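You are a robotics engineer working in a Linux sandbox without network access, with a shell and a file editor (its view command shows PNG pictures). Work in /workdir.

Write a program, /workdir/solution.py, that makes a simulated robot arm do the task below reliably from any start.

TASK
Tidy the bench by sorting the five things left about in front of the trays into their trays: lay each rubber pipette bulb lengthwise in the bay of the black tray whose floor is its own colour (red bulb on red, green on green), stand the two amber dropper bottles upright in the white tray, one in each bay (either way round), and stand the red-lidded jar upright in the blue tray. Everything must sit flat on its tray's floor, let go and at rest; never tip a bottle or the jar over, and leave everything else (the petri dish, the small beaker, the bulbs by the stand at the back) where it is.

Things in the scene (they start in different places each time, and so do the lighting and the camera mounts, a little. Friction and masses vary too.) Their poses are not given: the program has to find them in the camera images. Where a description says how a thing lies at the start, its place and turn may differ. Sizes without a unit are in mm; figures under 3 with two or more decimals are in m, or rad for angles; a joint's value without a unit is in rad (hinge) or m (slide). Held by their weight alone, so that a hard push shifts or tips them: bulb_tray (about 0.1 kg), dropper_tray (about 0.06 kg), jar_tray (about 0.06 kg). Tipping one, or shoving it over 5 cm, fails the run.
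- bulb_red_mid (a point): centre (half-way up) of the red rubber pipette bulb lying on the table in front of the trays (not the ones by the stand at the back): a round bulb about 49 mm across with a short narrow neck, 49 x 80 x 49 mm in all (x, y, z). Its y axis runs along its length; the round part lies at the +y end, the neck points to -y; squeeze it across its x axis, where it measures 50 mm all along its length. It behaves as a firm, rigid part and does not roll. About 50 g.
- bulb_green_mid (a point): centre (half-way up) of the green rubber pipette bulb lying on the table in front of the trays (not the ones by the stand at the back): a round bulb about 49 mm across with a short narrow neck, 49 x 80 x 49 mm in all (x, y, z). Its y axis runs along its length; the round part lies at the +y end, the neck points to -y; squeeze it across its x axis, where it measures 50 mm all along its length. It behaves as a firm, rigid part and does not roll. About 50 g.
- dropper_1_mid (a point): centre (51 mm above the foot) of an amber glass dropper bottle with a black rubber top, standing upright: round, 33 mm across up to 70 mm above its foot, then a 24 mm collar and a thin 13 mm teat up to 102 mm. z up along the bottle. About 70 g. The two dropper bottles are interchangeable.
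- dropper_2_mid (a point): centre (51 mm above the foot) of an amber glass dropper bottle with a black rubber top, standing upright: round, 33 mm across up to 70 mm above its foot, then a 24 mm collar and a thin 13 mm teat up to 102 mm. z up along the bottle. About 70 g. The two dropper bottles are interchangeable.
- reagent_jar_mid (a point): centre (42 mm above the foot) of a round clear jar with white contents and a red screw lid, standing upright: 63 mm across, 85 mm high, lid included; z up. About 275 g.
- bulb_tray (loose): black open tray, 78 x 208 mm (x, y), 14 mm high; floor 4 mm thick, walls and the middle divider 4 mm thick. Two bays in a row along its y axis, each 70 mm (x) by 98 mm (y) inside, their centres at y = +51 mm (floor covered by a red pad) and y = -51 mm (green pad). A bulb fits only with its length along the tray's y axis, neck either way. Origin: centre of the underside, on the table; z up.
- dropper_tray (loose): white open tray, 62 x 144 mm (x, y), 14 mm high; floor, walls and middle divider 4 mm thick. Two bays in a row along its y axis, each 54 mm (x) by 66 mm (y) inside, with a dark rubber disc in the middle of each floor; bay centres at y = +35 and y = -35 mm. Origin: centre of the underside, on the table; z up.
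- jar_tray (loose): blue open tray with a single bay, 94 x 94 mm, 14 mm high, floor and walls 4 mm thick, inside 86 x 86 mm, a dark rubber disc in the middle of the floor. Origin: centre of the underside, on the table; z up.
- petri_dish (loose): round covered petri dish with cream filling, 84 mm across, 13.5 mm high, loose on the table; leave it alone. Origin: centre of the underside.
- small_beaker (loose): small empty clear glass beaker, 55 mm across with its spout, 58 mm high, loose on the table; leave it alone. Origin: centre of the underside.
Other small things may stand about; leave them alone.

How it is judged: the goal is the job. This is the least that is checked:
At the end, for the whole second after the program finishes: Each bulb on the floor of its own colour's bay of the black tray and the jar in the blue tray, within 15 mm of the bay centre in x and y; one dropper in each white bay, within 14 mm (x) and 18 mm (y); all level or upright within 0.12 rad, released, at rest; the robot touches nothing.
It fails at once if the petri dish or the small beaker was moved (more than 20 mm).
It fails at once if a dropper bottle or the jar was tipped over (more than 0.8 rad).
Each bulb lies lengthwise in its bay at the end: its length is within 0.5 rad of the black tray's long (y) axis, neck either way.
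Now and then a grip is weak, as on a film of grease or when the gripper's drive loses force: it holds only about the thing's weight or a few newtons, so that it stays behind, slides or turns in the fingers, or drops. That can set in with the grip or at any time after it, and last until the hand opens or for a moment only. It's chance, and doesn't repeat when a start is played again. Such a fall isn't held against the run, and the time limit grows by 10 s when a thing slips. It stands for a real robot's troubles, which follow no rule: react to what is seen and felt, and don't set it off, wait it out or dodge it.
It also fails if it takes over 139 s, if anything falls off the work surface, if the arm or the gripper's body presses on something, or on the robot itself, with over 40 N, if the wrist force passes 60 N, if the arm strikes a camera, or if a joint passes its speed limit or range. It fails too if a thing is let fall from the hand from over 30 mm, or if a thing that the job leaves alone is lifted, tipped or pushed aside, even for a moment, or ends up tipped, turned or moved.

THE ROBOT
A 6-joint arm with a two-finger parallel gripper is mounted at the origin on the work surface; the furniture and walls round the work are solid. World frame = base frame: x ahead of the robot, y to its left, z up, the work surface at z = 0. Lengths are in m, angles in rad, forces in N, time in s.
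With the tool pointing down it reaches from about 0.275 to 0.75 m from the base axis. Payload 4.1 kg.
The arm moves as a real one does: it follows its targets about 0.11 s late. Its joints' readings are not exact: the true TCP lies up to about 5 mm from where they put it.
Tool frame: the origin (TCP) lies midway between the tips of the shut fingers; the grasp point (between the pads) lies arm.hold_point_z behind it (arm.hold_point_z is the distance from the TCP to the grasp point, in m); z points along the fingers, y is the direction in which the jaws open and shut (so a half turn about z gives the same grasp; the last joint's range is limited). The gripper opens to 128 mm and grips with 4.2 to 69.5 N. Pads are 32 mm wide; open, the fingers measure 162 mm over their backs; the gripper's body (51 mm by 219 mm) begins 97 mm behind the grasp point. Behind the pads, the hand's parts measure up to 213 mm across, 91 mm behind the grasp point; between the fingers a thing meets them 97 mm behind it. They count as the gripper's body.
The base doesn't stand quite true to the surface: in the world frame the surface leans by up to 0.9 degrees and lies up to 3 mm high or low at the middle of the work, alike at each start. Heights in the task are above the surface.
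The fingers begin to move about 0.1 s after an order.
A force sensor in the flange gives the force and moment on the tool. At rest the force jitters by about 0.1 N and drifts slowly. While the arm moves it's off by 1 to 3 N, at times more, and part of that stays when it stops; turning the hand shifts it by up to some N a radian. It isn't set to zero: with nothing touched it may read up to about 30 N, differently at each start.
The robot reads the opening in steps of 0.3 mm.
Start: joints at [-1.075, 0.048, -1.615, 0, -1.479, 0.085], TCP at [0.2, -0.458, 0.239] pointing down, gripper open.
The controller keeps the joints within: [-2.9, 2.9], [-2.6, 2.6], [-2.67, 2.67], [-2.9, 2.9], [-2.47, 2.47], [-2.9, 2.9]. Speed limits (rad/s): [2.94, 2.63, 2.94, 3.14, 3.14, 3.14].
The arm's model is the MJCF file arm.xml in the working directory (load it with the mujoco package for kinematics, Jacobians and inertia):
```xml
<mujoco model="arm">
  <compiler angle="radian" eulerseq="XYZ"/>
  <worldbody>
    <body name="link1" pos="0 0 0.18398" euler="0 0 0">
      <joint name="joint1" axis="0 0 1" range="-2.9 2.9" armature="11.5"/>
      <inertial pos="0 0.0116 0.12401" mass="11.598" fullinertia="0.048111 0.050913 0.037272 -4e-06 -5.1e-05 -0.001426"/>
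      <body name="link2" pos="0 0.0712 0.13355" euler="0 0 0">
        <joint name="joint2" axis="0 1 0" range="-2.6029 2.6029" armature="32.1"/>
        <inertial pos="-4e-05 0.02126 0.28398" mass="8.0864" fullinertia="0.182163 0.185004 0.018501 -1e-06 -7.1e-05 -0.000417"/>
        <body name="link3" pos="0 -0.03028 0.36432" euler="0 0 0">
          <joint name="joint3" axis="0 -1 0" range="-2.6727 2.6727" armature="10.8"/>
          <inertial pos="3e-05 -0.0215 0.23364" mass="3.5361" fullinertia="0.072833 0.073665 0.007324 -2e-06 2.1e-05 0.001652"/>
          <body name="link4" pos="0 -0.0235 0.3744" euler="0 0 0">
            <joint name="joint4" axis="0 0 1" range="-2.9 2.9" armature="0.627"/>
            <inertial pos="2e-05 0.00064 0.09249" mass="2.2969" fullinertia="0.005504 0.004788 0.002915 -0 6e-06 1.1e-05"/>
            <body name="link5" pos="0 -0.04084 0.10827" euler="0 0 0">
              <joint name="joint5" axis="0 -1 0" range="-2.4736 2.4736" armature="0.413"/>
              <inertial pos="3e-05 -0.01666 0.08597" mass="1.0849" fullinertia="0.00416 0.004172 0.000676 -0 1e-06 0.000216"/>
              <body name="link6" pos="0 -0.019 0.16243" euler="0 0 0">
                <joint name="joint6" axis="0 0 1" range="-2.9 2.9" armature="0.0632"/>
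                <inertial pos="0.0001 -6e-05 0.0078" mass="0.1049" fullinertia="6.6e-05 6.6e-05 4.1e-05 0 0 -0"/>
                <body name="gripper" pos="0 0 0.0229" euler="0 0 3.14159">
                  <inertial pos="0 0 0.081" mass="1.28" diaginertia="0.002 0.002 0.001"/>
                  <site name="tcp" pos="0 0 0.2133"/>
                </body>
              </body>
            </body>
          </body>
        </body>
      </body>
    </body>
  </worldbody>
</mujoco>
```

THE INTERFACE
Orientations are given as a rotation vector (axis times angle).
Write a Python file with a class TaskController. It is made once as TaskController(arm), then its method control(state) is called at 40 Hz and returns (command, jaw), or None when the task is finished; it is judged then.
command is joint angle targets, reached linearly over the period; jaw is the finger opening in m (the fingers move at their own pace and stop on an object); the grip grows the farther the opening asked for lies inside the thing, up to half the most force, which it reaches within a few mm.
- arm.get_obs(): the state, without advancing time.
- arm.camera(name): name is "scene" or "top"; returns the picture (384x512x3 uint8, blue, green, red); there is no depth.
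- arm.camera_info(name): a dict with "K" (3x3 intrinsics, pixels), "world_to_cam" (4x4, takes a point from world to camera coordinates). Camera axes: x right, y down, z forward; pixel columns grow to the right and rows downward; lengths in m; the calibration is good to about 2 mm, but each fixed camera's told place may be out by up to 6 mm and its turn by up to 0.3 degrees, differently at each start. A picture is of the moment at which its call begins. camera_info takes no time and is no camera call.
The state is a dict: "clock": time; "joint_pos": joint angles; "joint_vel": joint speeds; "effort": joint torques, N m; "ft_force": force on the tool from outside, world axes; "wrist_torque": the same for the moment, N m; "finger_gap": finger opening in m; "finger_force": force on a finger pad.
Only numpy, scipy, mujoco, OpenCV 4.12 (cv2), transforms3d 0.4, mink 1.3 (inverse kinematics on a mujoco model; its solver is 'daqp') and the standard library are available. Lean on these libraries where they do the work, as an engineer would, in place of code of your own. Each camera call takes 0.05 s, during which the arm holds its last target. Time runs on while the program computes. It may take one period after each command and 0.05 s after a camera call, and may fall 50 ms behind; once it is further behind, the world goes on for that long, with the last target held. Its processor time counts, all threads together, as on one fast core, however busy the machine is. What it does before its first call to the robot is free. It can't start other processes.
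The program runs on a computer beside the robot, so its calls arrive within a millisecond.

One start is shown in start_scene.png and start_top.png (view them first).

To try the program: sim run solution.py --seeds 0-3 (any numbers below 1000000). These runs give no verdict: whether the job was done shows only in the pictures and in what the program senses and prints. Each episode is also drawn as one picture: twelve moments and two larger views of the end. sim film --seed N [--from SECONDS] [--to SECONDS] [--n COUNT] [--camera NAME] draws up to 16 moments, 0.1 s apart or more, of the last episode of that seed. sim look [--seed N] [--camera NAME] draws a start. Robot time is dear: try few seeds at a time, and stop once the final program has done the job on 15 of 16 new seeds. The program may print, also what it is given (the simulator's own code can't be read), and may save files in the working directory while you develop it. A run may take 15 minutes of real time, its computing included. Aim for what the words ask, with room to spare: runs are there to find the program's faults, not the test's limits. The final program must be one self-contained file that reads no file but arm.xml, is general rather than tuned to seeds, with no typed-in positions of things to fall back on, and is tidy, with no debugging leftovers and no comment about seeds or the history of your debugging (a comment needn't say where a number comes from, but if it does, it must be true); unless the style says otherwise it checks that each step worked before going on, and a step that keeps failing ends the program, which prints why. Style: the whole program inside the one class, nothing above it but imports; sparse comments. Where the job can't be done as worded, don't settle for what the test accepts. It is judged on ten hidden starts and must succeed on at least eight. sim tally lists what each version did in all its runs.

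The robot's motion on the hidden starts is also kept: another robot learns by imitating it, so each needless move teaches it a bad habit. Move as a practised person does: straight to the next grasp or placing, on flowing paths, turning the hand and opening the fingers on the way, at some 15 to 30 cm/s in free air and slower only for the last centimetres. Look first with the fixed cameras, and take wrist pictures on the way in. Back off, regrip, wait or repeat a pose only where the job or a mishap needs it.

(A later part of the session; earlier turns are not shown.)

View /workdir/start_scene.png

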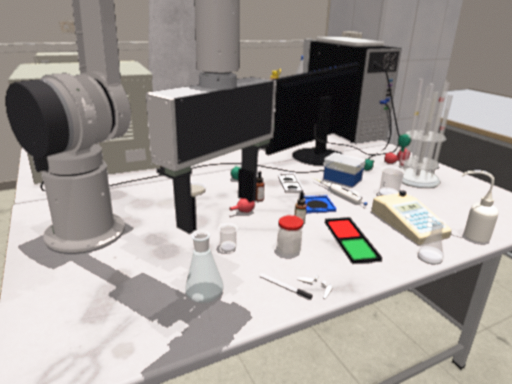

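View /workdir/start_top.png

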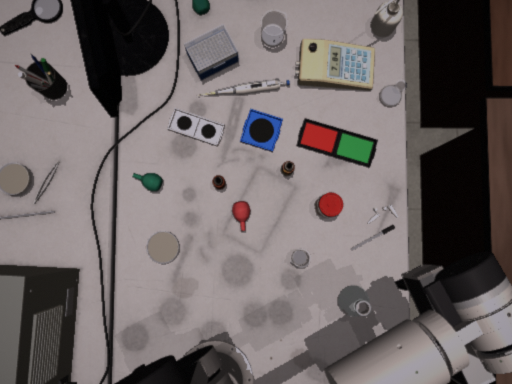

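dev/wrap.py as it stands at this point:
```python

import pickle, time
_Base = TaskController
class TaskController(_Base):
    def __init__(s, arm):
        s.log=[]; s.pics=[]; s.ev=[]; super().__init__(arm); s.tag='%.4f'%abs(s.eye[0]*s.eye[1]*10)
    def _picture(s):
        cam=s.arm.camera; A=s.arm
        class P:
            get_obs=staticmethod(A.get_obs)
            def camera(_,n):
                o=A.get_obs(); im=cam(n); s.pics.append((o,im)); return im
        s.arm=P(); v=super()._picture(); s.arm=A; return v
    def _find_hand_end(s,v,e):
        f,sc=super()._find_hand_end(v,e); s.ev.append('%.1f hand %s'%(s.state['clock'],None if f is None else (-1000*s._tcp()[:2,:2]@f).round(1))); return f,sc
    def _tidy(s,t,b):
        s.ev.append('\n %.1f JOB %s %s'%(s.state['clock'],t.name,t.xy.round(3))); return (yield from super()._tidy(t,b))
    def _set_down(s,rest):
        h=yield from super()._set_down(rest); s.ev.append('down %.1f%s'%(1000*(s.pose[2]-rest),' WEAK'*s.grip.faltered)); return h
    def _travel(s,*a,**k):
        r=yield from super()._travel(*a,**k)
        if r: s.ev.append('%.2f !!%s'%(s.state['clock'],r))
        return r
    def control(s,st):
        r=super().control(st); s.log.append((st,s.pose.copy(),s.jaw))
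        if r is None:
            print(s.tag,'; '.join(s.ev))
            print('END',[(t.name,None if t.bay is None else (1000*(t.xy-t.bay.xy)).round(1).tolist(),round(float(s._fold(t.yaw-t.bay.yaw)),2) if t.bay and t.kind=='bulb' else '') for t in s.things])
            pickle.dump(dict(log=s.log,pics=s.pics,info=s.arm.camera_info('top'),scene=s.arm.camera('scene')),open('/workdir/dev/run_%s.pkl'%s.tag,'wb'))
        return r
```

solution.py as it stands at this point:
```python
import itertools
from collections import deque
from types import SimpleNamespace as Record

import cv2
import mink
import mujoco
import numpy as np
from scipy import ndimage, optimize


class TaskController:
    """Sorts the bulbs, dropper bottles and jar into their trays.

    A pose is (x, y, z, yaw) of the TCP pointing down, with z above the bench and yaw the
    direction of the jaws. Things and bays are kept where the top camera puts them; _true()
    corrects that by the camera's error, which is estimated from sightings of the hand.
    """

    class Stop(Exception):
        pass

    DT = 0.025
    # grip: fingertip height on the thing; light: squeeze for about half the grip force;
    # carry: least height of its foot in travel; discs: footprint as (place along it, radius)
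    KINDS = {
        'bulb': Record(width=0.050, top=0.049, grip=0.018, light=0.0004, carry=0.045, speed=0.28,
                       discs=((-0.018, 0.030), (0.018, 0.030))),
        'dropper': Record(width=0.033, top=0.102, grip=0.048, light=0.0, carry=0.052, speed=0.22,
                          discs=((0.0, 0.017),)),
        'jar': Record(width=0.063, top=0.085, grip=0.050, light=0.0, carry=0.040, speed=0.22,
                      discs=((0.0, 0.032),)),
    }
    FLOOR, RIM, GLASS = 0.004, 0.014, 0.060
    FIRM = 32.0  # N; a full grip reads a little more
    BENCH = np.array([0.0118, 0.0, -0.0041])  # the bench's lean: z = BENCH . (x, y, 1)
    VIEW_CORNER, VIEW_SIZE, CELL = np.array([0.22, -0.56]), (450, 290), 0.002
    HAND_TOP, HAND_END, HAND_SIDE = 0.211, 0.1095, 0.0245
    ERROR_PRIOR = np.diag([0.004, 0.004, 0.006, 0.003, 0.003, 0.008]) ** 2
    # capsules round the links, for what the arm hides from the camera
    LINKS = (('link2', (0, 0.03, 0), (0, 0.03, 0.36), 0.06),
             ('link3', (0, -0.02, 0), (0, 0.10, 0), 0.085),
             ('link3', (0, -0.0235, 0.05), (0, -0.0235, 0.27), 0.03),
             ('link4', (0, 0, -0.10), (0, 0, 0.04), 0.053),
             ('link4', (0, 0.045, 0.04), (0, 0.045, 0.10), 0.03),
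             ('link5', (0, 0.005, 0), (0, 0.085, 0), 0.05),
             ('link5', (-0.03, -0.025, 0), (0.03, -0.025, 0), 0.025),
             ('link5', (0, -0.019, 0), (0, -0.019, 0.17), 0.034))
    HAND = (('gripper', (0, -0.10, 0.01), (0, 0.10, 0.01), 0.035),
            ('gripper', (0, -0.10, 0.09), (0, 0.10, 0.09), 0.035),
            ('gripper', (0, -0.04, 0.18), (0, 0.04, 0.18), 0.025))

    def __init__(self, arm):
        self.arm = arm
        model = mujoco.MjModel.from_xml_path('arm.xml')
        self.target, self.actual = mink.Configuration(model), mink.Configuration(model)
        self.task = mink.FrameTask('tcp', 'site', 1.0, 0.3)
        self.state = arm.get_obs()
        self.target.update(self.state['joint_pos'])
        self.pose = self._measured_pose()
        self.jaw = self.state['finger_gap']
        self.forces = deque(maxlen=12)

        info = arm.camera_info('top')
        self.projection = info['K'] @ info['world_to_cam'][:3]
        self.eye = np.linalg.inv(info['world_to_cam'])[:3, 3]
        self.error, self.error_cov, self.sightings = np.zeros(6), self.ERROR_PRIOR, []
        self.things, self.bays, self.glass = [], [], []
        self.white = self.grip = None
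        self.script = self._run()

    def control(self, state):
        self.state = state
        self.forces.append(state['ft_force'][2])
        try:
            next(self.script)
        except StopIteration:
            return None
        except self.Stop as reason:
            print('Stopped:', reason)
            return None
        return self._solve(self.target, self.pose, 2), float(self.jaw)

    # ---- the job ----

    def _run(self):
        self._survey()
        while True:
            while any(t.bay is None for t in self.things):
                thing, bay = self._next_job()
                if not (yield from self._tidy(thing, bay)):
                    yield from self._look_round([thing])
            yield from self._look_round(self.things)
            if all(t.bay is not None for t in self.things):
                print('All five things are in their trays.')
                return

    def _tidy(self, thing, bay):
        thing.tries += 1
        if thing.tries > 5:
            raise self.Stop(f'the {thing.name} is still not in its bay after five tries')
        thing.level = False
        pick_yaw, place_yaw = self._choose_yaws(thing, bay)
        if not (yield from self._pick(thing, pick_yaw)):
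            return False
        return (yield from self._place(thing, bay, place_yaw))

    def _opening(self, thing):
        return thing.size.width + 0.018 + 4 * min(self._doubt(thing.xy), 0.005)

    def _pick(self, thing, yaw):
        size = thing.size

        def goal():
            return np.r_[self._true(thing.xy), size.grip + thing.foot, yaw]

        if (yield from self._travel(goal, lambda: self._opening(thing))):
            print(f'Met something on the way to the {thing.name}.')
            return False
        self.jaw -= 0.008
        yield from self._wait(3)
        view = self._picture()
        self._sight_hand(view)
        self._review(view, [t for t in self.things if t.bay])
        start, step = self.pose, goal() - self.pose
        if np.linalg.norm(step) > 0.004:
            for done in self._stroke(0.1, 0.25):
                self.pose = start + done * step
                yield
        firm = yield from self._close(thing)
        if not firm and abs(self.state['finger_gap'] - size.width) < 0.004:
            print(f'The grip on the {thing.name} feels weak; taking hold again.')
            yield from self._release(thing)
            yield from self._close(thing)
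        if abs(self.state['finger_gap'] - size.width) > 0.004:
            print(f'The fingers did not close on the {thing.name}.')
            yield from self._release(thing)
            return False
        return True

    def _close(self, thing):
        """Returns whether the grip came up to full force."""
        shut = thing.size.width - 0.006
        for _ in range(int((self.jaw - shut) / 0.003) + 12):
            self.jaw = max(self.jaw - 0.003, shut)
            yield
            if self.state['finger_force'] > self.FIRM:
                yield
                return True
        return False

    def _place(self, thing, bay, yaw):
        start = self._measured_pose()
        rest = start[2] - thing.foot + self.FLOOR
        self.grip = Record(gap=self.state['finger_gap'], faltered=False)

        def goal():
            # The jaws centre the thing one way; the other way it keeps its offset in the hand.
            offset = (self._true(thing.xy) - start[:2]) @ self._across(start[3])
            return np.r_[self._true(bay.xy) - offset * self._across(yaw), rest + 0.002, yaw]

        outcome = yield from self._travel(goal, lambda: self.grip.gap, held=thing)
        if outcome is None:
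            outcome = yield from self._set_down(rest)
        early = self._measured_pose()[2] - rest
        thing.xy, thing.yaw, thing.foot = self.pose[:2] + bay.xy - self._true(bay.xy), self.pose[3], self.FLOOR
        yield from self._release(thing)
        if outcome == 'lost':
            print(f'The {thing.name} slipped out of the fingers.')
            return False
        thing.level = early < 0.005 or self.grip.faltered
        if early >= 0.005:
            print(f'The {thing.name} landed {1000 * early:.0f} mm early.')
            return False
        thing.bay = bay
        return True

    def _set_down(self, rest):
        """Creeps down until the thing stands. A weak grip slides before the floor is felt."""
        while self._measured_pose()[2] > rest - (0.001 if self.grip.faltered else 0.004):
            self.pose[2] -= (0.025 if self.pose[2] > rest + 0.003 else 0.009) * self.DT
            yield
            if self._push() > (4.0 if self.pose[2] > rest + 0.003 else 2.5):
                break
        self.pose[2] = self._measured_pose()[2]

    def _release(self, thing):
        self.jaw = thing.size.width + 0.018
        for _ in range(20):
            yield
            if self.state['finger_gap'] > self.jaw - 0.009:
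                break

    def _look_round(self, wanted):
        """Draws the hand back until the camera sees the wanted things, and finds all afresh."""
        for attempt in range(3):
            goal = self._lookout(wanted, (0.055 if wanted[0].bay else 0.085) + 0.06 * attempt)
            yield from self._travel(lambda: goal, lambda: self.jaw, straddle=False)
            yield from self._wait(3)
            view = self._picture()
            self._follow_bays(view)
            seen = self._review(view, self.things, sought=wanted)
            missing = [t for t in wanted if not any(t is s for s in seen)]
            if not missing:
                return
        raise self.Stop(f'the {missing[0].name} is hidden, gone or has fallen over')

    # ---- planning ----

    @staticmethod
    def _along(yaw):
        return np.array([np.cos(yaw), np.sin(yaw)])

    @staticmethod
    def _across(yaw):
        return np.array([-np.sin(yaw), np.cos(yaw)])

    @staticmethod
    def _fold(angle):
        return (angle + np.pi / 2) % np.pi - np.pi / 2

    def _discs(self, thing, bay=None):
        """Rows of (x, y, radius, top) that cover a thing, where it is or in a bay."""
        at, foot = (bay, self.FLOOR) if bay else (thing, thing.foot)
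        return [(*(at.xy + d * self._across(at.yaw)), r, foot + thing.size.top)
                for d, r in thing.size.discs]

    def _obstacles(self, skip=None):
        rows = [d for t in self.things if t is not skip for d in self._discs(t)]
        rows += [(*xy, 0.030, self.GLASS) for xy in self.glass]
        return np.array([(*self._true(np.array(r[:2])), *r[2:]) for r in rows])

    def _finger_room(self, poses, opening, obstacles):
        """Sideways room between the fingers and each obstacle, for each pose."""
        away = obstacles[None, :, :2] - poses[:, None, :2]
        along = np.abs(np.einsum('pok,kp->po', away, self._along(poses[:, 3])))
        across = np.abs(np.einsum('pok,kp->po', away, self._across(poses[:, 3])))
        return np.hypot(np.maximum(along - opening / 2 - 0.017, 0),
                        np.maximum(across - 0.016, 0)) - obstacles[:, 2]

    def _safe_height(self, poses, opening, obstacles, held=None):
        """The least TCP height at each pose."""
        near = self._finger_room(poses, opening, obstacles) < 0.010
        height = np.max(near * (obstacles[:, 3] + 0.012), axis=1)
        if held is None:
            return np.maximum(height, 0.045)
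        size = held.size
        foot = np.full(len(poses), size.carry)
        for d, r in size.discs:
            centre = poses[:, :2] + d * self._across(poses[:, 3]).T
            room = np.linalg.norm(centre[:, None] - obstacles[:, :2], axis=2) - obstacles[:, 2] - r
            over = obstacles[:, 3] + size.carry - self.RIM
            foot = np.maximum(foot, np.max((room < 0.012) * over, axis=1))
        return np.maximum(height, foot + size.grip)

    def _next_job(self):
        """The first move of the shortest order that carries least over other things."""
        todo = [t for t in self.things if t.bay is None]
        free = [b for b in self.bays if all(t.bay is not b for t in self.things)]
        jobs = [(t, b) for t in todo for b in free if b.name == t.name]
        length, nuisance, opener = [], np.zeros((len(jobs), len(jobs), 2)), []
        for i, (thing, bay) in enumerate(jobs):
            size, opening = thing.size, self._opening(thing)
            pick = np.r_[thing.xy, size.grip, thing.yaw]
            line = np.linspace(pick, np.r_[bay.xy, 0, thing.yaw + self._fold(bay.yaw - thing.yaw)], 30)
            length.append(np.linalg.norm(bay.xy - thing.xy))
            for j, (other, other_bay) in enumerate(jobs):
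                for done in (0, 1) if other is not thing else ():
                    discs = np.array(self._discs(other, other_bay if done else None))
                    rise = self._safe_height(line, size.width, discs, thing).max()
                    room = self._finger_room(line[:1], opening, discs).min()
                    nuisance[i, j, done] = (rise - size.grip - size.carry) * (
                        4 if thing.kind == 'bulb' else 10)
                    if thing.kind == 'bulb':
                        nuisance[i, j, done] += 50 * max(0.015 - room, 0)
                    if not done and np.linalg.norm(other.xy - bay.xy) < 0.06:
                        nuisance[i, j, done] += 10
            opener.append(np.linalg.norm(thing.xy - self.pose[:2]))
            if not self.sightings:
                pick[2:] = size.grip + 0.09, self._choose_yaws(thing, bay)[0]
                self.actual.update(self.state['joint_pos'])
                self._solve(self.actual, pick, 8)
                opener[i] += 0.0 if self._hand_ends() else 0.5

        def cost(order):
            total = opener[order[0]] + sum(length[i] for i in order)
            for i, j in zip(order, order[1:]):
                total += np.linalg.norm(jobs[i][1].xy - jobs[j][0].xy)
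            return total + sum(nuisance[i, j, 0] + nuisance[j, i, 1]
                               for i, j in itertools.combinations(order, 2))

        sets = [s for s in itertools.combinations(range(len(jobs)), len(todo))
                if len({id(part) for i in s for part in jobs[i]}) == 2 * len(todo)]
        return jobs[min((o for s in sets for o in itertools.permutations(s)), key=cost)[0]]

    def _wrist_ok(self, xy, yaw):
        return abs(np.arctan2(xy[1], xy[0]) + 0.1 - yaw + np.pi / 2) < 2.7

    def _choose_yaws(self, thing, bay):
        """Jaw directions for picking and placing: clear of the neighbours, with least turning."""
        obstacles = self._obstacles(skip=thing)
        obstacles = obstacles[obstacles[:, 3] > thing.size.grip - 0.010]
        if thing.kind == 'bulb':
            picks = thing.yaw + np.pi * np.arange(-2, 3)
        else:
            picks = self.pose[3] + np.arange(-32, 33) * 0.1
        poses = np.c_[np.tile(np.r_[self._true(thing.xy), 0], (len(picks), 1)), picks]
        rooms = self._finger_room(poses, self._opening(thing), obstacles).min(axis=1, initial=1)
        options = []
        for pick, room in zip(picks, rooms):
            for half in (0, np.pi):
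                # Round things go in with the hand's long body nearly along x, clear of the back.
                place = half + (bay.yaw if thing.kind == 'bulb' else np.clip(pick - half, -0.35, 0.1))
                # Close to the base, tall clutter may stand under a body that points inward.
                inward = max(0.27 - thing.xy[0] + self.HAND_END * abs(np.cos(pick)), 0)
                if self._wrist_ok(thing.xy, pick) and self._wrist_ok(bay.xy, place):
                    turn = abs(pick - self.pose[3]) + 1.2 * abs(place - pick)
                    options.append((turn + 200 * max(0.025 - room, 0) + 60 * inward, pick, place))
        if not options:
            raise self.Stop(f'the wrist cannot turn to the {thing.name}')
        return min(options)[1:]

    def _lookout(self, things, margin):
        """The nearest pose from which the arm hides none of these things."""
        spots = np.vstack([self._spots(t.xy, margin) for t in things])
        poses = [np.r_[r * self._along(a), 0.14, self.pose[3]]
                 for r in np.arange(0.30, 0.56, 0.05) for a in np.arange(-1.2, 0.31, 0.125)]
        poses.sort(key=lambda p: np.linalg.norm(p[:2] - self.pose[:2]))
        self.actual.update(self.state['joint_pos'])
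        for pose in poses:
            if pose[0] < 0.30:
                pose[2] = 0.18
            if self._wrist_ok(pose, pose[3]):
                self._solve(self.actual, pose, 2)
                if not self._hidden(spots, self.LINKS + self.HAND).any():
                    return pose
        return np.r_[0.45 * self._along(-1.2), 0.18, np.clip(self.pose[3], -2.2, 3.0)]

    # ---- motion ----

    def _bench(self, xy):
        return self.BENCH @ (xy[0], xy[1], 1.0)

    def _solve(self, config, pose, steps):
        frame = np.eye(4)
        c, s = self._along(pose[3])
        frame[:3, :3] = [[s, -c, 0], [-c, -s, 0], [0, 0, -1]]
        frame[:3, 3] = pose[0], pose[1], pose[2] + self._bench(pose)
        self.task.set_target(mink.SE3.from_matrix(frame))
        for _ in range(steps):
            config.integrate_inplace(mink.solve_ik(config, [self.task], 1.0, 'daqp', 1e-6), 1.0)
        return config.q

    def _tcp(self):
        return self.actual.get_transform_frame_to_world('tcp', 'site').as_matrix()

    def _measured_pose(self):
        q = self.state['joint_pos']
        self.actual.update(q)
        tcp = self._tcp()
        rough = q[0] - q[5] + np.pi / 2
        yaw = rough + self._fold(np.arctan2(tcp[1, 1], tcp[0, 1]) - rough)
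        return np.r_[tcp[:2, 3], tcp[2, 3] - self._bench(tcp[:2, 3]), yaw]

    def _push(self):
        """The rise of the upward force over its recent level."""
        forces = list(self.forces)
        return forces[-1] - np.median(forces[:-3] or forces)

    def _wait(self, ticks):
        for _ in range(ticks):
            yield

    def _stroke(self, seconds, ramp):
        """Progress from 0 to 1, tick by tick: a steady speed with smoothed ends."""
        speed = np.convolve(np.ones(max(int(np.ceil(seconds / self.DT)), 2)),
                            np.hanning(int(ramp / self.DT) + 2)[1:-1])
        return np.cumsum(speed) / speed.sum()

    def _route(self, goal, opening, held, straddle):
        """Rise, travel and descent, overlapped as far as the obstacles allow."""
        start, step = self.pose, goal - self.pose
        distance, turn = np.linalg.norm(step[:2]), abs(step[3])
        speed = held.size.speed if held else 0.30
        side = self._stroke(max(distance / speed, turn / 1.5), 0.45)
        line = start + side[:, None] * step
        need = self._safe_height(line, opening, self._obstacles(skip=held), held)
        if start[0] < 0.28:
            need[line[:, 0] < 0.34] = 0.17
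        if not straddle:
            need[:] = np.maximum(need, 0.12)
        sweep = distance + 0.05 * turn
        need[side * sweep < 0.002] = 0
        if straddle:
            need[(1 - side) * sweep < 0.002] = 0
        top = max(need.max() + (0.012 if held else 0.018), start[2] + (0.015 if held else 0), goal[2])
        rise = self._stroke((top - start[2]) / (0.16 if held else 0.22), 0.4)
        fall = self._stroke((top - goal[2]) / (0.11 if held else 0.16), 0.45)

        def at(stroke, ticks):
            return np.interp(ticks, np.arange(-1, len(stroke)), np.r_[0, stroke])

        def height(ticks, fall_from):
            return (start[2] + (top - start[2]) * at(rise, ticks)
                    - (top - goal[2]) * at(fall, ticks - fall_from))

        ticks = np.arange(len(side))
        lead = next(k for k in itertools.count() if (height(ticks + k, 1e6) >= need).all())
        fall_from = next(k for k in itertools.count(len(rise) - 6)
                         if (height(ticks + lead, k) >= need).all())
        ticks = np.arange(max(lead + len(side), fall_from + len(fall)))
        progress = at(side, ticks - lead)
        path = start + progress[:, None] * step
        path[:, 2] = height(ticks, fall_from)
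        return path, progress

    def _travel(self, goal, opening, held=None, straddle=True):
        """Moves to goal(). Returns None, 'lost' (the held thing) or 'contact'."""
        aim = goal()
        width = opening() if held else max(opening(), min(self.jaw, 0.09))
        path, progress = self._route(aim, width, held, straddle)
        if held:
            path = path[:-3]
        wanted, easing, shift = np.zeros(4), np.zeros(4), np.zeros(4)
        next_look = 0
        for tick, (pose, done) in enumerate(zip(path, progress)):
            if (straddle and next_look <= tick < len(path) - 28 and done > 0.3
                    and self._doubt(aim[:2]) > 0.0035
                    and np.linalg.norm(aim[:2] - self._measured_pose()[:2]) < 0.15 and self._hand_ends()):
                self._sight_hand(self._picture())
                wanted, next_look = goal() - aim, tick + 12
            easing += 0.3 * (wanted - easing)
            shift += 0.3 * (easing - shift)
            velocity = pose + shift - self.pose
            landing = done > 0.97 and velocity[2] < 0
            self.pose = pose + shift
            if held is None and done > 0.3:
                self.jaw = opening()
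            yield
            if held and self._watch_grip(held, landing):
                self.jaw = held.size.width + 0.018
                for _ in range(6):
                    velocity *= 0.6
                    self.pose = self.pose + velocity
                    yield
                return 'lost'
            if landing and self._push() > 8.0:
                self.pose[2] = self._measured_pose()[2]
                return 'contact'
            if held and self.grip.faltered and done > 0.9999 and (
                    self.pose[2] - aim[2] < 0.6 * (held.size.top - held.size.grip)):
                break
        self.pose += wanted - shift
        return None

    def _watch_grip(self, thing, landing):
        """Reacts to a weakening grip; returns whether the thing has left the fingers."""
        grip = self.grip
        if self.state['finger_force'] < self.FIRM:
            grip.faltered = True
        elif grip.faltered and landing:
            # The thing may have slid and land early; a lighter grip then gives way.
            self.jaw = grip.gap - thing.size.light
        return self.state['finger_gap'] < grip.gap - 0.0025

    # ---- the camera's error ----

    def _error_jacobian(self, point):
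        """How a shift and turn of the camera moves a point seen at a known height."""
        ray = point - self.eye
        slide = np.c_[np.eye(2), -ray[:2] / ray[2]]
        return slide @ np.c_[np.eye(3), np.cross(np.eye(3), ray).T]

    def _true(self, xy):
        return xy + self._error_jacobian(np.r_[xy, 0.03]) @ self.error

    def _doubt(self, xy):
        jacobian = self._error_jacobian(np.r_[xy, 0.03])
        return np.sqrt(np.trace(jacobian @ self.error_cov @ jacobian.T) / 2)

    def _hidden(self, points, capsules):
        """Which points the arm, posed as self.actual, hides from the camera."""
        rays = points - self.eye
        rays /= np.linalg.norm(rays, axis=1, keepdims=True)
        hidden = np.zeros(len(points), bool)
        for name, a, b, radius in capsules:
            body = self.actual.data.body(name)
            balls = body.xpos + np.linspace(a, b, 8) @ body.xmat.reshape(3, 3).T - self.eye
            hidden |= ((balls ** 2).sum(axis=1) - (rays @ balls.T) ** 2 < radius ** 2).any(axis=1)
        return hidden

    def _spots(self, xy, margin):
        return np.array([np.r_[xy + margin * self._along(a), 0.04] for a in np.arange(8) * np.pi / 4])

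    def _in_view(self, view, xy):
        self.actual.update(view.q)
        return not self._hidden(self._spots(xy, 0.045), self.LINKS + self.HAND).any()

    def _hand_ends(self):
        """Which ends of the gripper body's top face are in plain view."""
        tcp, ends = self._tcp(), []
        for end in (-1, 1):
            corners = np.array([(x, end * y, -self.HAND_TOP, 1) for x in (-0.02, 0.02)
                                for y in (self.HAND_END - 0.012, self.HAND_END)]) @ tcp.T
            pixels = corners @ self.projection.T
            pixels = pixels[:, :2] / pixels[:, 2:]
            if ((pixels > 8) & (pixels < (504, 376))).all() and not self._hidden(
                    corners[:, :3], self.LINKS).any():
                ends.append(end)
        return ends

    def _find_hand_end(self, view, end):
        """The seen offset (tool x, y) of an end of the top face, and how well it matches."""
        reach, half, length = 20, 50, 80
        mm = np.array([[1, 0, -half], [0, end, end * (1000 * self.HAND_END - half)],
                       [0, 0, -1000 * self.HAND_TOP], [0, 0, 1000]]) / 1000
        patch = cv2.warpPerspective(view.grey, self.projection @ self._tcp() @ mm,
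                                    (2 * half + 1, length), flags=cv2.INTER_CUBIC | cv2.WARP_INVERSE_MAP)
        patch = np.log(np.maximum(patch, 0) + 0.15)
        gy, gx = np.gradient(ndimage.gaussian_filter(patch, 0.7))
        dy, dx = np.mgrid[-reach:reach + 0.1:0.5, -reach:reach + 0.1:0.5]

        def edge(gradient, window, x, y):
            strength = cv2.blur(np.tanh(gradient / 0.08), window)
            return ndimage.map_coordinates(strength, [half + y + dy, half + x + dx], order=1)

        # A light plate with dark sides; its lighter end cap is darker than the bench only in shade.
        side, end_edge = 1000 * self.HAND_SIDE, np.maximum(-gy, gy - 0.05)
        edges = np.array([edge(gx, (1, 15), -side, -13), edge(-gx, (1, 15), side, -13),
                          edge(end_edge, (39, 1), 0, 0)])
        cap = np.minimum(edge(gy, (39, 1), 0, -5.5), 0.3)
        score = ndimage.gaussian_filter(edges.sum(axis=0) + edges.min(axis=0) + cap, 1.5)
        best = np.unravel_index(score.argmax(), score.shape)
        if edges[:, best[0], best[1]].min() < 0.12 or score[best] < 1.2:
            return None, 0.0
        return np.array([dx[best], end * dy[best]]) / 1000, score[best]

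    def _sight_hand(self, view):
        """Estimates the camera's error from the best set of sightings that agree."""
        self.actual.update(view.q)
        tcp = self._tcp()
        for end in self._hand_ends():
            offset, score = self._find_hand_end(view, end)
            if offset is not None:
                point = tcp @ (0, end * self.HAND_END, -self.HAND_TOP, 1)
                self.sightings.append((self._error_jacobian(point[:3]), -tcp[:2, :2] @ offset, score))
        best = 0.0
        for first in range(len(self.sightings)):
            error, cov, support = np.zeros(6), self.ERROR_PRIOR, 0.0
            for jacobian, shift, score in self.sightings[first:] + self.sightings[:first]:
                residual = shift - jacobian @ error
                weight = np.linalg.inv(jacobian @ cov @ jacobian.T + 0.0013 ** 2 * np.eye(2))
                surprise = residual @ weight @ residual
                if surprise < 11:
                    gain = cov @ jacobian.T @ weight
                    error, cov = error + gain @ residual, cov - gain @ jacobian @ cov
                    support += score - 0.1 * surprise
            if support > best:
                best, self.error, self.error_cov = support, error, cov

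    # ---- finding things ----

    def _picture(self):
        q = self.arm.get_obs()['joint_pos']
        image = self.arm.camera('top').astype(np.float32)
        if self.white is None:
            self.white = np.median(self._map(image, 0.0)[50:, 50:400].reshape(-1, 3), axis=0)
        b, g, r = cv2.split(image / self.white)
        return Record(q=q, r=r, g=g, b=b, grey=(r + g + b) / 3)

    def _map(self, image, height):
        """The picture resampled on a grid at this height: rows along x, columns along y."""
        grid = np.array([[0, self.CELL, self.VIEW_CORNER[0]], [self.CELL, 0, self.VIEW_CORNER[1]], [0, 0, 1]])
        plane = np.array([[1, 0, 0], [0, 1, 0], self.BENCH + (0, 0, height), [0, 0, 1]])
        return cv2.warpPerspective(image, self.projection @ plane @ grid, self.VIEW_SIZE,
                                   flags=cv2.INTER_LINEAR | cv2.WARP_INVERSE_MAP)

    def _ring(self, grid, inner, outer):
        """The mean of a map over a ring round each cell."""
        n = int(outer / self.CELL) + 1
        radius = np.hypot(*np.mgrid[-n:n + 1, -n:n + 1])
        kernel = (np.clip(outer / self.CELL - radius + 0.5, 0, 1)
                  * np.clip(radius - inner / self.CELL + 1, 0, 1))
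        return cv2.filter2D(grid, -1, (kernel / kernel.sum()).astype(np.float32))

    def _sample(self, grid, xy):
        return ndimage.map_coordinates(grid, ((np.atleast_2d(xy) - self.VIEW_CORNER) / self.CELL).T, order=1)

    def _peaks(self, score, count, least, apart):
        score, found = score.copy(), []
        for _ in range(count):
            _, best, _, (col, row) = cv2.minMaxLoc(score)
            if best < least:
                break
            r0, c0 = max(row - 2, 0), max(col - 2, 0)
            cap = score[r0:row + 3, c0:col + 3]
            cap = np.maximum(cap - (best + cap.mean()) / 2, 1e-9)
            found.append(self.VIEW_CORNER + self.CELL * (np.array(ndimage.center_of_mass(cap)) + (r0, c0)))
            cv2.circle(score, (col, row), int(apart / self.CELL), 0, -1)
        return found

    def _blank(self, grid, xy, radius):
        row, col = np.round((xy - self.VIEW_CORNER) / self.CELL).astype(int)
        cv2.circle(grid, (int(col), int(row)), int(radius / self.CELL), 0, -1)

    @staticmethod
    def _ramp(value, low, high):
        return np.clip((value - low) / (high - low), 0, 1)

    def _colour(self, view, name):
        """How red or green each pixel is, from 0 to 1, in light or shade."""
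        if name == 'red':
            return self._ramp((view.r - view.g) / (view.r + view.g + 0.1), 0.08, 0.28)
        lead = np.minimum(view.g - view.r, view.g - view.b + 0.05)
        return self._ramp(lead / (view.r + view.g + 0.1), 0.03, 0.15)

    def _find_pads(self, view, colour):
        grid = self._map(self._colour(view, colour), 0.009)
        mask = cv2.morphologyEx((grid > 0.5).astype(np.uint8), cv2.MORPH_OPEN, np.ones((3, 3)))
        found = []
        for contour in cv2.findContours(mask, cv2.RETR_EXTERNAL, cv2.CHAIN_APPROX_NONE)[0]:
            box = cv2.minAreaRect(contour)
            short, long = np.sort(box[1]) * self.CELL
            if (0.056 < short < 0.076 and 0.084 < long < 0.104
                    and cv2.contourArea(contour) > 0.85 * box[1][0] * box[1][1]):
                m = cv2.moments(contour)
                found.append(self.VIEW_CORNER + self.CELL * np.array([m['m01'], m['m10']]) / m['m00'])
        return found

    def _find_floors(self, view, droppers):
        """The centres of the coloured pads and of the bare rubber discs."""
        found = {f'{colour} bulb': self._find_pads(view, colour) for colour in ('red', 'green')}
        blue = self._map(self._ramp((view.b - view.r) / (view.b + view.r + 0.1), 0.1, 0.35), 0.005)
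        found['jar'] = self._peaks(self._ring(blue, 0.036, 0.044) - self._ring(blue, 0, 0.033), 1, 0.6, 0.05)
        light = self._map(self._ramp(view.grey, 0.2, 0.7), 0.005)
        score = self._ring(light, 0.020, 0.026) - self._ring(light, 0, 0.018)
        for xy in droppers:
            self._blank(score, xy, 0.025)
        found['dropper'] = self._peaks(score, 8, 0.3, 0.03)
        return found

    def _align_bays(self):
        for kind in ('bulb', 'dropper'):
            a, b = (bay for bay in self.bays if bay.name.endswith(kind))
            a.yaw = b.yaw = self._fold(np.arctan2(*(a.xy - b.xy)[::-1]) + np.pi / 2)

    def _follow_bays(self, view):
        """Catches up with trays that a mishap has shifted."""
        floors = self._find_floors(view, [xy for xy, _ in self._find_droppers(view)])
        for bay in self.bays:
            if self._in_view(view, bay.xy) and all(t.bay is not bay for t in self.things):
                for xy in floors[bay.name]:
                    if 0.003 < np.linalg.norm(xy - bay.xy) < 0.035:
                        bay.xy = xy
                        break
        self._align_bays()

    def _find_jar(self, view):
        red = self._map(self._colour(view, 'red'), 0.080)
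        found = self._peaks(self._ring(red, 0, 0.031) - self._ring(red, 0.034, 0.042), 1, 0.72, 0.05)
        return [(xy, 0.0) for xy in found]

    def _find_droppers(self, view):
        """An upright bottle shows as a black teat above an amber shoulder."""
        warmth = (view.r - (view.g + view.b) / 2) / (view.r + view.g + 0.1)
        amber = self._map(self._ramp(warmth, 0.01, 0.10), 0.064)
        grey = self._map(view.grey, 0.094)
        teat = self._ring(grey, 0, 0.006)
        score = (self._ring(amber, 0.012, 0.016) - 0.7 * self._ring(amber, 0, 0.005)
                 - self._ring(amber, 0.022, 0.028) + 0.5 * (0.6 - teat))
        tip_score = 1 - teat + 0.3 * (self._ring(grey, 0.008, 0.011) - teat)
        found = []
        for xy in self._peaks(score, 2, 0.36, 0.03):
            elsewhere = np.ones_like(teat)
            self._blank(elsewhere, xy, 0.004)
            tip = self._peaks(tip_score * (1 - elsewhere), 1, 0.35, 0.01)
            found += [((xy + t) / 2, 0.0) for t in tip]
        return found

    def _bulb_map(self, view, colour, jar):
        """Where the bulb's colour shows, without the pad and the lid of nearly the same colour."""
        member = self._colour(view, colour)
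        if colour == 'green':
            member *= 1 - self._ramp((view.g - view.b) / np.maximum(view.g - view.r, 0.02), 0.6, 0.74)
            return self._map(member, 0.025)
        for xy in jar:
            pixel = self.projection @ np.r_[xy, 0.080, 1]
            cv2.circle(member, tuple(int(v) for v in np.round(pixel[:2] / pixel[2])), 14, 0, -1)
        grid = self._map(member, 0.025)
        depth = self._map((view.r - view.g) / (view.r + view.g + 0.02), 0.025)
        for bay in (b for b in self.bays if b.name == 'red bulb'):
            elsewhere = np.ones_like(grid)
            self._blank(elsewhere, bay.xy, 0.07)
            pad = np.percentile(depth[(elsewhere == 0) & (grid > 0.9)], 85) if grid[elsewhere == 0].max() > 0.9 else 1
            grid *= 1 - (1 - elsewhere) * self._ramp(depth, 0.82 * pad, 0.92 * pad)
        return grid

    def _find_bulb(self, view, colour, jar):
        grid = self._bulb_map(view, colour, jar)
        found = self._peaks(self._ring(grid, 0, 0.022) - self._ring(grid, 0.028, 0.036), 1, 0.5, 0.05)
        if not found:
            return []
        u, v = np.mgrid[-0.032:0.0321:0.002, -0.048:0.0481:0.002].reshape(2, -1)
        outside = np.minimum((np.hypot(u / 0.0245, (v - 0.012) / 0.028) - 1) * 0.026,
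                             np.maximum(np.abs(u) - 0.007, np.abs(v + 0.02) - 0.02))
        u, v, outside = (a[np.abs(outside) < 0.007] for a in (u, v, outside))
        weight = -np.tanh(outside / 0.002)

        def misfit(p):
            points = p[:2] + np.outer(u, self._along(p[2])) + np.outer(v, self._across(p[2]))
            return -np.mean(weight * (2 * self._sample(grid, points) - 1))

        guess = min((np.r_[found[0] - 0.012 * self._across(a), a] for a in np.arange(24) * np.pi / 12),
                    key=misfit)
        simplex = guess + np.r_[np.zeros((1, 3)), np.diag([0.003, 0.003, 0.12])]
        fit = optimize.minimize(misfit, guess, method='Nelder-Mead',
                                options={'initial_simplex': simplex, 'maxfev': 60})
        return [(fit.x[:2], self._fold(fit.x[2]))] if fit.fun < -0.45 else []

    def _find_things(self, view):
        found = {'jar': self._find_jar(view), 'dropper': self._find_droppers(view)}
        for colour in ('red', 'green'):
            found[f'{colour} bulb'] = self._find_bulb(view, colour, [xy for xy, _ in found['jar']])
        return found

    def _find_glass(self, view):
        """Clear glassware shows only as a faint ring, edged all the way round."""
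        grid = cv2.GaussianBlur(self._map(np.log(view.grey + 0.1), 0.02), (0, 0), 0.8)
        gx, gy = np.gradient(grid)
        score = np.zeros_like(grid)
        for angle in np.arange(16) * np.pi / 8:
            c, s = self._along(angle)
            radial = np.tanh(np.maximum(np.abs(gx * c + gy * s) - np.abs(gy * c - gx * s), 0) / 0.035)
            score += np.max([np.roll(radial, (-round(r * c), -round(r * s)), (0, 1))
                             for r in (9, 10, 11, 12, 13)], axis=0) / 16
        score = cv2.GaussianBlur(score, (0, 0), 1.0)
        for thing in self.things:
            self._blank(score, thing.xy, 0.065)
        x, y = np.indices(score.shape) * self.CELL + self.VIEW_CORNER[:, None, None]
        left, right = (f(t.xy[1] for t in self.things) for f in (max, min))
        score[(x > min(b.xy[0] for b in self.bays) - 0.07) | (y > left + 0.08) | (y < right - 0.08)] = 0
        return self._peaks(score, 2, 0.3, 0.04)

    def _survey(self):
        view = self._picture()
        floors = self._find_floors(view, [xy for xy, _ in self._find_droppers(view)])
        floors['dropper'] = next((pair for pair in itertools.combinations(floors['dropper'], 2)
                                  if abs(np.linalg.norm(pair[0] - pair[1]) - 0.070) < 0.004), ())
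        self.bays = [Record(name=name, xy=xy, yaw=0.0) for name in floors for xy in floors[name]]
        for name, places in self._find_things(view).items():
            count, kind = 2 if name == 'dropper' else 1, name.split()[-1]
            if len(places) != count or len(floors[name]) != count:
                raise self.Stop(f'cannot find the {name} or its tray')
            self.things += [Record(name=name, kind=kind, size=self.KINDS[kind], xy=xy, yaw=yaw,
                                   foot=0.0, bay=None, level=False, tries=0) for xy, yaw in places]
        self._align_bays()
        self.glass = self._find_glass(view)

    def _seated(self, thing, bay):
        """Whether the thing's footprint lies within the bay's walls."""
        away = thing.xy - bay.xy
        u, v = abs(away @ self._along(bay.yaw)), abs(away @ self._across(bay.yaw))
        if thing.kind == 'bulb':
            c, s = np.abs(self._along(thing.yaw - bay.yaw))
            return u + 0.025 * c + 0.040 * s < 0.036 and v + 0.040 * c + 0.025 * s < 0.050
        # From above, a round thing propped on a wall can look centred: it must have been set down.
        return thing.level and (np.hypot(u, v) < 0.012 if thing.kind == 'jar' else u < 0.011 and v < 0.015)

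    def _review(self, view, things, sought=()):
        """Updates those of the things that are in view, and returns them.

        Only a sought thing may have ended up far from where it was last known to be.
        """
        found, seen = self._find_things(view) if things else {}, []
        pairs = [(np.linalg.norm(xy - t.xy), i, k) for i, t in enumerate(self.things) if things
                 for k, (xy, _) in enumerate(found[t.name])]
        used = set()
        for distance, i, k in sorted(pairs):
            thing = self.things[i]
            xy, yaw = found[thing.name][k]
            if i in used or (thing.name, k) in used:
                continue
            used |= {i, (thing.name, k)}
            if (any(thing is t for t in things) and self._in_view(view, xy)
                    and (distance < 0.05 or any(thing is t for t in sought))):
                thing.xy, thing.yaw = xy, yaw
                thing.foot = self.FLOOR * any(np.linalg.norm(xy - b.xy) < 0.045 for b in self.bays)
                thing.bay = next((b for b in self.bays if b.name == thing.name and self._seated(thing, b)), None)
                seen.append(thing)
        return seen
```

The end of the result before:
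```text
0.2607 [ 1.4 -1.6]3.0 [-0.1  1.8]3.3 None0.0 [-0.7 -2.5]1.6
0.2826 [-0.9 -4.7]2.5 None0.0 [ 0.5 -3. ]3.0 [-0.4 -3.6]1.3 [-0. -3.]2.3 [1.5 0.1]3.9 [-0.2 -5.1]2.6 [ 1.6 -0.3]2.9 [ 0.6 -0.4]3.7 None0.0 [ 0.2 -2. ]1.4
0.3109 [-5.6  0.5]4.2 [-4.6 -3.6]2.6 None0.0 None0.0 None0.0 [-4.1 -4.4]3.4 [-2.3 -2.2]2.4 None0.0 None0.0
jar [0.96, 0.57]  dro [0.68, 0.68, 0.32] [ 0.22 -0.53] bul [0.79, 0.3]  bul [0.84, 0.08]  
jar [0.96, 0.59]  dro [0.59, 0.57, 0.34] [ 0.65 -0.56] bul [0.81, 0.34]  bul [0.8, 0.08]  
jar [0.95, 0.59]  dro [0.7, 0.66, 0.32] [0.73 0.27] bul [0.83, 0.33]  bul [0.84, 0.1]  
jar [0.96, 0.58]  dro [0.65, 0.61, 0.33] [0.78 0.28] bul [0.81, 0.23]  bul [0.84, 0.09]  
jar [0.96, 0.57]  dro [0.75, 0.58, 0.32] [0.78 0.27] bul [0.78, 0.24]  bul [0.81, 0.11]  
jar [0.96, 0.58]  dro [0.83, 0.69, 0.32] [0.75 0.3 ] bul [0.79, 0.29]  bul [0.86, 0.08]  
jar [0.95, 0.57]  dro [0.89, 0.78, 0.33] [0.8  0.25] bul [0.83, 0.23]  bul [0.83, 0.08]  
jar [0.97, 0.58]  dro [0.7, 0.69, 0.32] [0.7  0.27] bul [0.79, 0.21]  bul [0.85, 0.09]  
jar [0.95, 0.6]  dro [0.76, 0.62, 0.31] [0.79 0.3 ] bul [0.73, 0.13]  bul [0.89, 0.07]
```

```bash
cd /workdir; python - <<'E'
s=open('solution.py').read()
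def rep(a,b):
    global s
    assert s.count(a)==1,a;s=s.replace(a,b)
rep("self._peaks(score, 2, 0.36, 0.03)","self._peaks(score, 2, 0.4, 0.03)")
rep('''            if held and self.grip.faltered and done > 0.9999 and (
                    self.pose[2] - aim[2] < 0.6 * (held.size.top - held.size.grip)):
                break
''','''            if held and self.grip.faltered and landing and done > 0.999 and pose[2] < aim[2] + 0.028:
                self.pose[[0, 1, 3]] = (aim + shift)[[0, 1, 3]]
                break
''')
rep('''        if outcome is None:
            outcome = yield from self._set_down(rest)''','''        if outcome is None:
            yield from self._set_down(thing, rest)''')
rep("def _set_down(self, rest):","def _set_down(self, thing, rest):")
rep('''            self.pose[2] -= (0.025 if self.pose[2] > rest + 0.003 else 0.009) * self.DT
            yield
            if self._push() > (4.0 if self.pose[2] > rest + 0.003 else 2.5):''','''            speed, touch = (0.025, 4.0) if self.pose[2] > rest + 0.003 else (0.009, 2.5)
            self.pose[2] -= speed * self.DT
            yield
            self._watch_grip(thing, True)
            if self._push() > touch:''')
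open('solution.py','w').write(s)
w=open('dev/wrap.py').read().replace("_set_down(s,rest)","_set_down(s,t,rest)").replace("_set_down(rest)","_set_down(t,rest)");open('dev/wrap.py','w').write(w)
E
mkdir -p dev/old; mv dev/run_* dev/old; cat solution.py dev/wrap.py > dev/d.py; sim run dev/d.py --seeds 200-207 | grep -v drawn
```

```text
seed 200: stopped at 29.29 s: the force at the wrist passed 60 N (29.29 s, 0.15 s of it while the program computed)
  peaks (forces smoothed over 0.04 s; joint_speed as a share of its limit): {'wrist_N': 76.49, 'joint_speed': 0.48}
  printed:
    Met something on the way to the red bulb.
seed 201: ran (32.96 s, 0.21 s of it while the program computed)
  peaks (forces smoothed over 0.04 s; joint_speed as a share of its limit): {'wrist_N': 15.12, 'joint_speed': 0.6}
  printed:
    All five things are in their trays.
    0.2311 
     0.0 JOB dropper [ 0.444 -0.364]; 0.9 hand [-2.4 -4.3]; 2.2 hand [-1.7 -7.2]; down -0.0; 
     6.1 JOB red bulb [ 0.504 -0.067]; 8.4 hand [ 1.6 -6.4]; down 0.7; 
     11.7 JOB dropper [ 0.432 -0.217]; 13.6 hand [-0.6 -7.4]; down 0.1; 
     16.9 JOB jar [0.525 0.197]; 19.5 hand [ 1.5 -4.9]; down -0.0; 
     22.6 JOB green bulb [0.434 0.112]; 24.7 hand [ 2.4 -5.5]; down 0.6
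    END [('jar', [1.8, 1.2], ''), ('dropper', [-0.8, -1.3], ''), ('dropper', [-2.9, -3.2], ''), ('red bulb', [4.3, -3.8], -0.02), ('green bulb', [3.6, -3.7], 0.04)]
seed 202: ran (30.39 s, 0.22 s of it while the program computed)
  peaks (forces smoothed over 0.04 s; joint_speed as a share of its limit): {'wrist_N': 16.2, 'joint_speed': 0.47}
  printed:
    All five things are in their trays.
    0.2973 
     0.0 JOB jar [ 0.452 -0.128]; 1.4 hand [-3.1  0.3]; 2.5 hand [-3.8 -2.4]; 2.5 hand [-2.9 -0.8]; down -0.0; 
     5.5 JOB dropper [ 0.507 -0.252]; down 0.2; 
     10.5 JOB red bulb [ 0.437 -0.321]; down 0.2; 
     16.3 JOB green bulb [0.485 0.124]; 18.1 hand [-2.5 -0.1]; down 0.4; 
     21.4 JOB dropper [ 0.452 -0.018]; 23.4 hand [-3.5 -1.9]; down 0.2
    END [('jar', [1.9, -0.7], ''), ('dropper', [2.0, -0.7], ''), ('dropper', [0.7, 1.6], ''), ('red bulb', [2.0, 1.2], 0.02), ('green bulb', [1.7, 0.4], 0.02)]
seed 203: ran (34.17 s, 0.22 s of it while the program computed)
  peaks (forces smoothed over 0.04 s; joint_speed as a share of its limit): {'wrist_N': 21.49, 'joint_speed': 0.44}
  printed:
    All five things are in their trays.
    0.2575 
     0.0 JOB dropper [0.493 0.246]; 2.6 hand None; 2.6 hand [ 1.5 -5.8]; 3.8 hand None; 3.8 hand [ 3.9 -7.6]; down 0.1; 
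     8.1 JOB green bulb [ 0.483 -0.145]; 10.0 hand [ 0.4 -9.6]; down 0.1; 
     13.6 JOB jar [ 0.45  -0.048]; 15.4 hand None; 15.4 hand [ 1.4 -7.9]; down 0.2; 
     19.0 JOB red bulb [ 0.421 -0.25 ]; 20.8 hand [-0.2 -9.9]; down 0.1; 
     25.3 JOB dropper [0.42  0.114]; 27.1 hand [  2.9 -10.7]; 27.1 hand [ 2.2 -6.7]; down 0.2
    END [('jar', [2.6, -1.0], ''), ('dropper', [-0.6, 1.4], ''), ('dropper', [-1.0, 4.4], ''), ('red bulb', [1.3, 4.5], 0.0), ('green bulb', [2.0, 1.8], -0.01)]
seed 204: ran (31.92 s, 0.22 s of it while the program computed)
  peaks (forces smoothed over 0.04 s; joint_speed as a share of its limit): {'wrist_N': 15.09, 'joint_speed': 0.54}
  printed:
    All five things are in their trays.
    0.3247 
     0.0 JOB dropper [ 0.381 -0.312]; 0.8 hand [-6.4  1. ]; 2.2 hand [-5.4 -1.3]; down 0.2; 
     5.5 JOB jar [ 0.463 -0.041]; 8.2 hand [-4.1  0.6]; 8.2 hand [-4.1  1.1]; down 0.2; 
     11.4 JOB red bulb [ 0.491 -0.146]; 13.3 hand [-4.9 -0.6]; down 0.4; 
     16.4 JOB green bulb [0.45  0.077]; 18.6 hand [-3.3  0.4]; down 0.6; 
     22.1 JOB dropper [0.432 0.16 ]; 24.1 hand [-4.  4.]; 24.1 hand [-2.6  0.7]; down 0.2
    END [('jar', [1.7, 1.1], ''), ('dropper', [-0.6, -1.5], ''), ('dropper', [-0.1, 4.7], ''), ('red bulb', [1.9, -0.1], -0.01), ('green bulb', [2.0, 1.0], 0.03)]
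seed 205: ran (31.69 s, 0.22 s of it while the program computed)
  peaks (forces smoothed over 0.04 s; joint_speed as a share of its limit): {'wrist_N': 19.55, 'joint_speed': 0.41}
  printed:
    All five things are in their trays.
    0.3264 
     0.0 JOB dropper [ 0.554 -0.426]; 1.2 hand [-1.2 -1.3]; 2.5 hand [-1.1 -4.1]; down -0.1; 
     6.0 JOB red bulb [ 0.544 -0.03 ]; down 0.1; 
     11.0 JOB dropper [ 0.453 -0.076]; 12.8 hand None; 12.8 hand [ 1.9 -2.5]; down 0.2; 
     16.3 JOB jar [ 0.439 -0.153]; 18.4 hand [ 0.4 -3.5]; 18.4 hand [ 0.9 -3.5]; down 0.1; 
     22.0 JOB green bulb [0.462 0.204]; 24.0 hand None; down 0.7
    END [('jar', [1.7, 0.1], ''), ('dropper', [0.5, -0.6], ''), ('dropper', [-0.6, -2.7], ''), ('red bulb', [1.6, -1.4], -0.02), ('green bulb', [2.4, -1.8], 0.02)]
seed 206: ran (32.5 s, 0.35 s of it while the program computed)
  peaks (forces smoothed over 0.04 s; joint_speed as a share of its limit): {'wrist_N': 23.05, 'joint_speed': 0.37}
  printed:
    Stopped: the red bulb is hidden, gone or has fallen over
    0.2746 
     0.0 JOB red bulb [ 0.401 -0.202]; 1.1 hand [-0.6  0.9]; 2.5 hand [ 1.4 -1.1]; down 0.1; 
     5.3 JOB dropper [0.44  0.046]; 7.8 hand None; 7.8 hand [1.6 2.3]; down -0.0; 
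     10.9 JOB jar [0.439 0.152]; 12.6 hand [ 4.1 -0.2]; 12.6 hand [2.6 2.1]; down 0.1; 
     15.8 JOB dropper [0.365 0.2  ]; 18.2 hand [3.9 1.4]; down 0.1; 
     21.5 JOB green bulb [ 0.453 -0.064]; 23.4 hand [ 1.6 -2. ]; down 0.4
    END [('jar', [0.5, 0.9], ''), ('dropper', [-2.5, -0.4], ''), ('dropper', [-1.3, 2.2], ''), ('red bulb', [-0.1, 0.7], 0.0), ('green bulb', [1.9, -2.0], 0.01)]
seed 207: ran (31.07 s, 0.23 s of it while the program computed)
  peaks (forces smoothed over 0.04 s; joint_speed as a share of its limit): {'wrist_N': 15.06, 'joint_speed': 0.47}
  printed:
    All five things are in their trays.
    0.3388 
     0.0 JOB jar [ 0.41  -0.302]; 0.9 hand [0.9 3.5]; 2.2 hand [ 2.7 -0.5]; down 0.0; 
     5.0 JOB green bulb [ 0.459 -0.094]; 7.4 hand [ 4.4 -0.9]; down 0.4; 
     10.6 JOB dropper [ 0.429 -0.173]; 12.8 hand [4.  0.3]; down 0.1; 
     16.2 JOB dropper [0.438 0.236]; 18.5 hand [ 7.1 -0.9]; 18.5 hand [7.4 1.1]; down 0.1; 
     21.8 JOB red bulb [0.461 0.066]; 24.0 hand [ 6.4 -1. ]; down 0.7
    END [('jar', [1.5, -1.2], ''), ('dropper', [-1.2, -2.1], ''), ('dropper', [-1.2, 2.6], ''), ('red bulb', [3.8, -1.0], -0.03), ('green bulb', [3.0, -1.8], -0.01)]
8 run
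```

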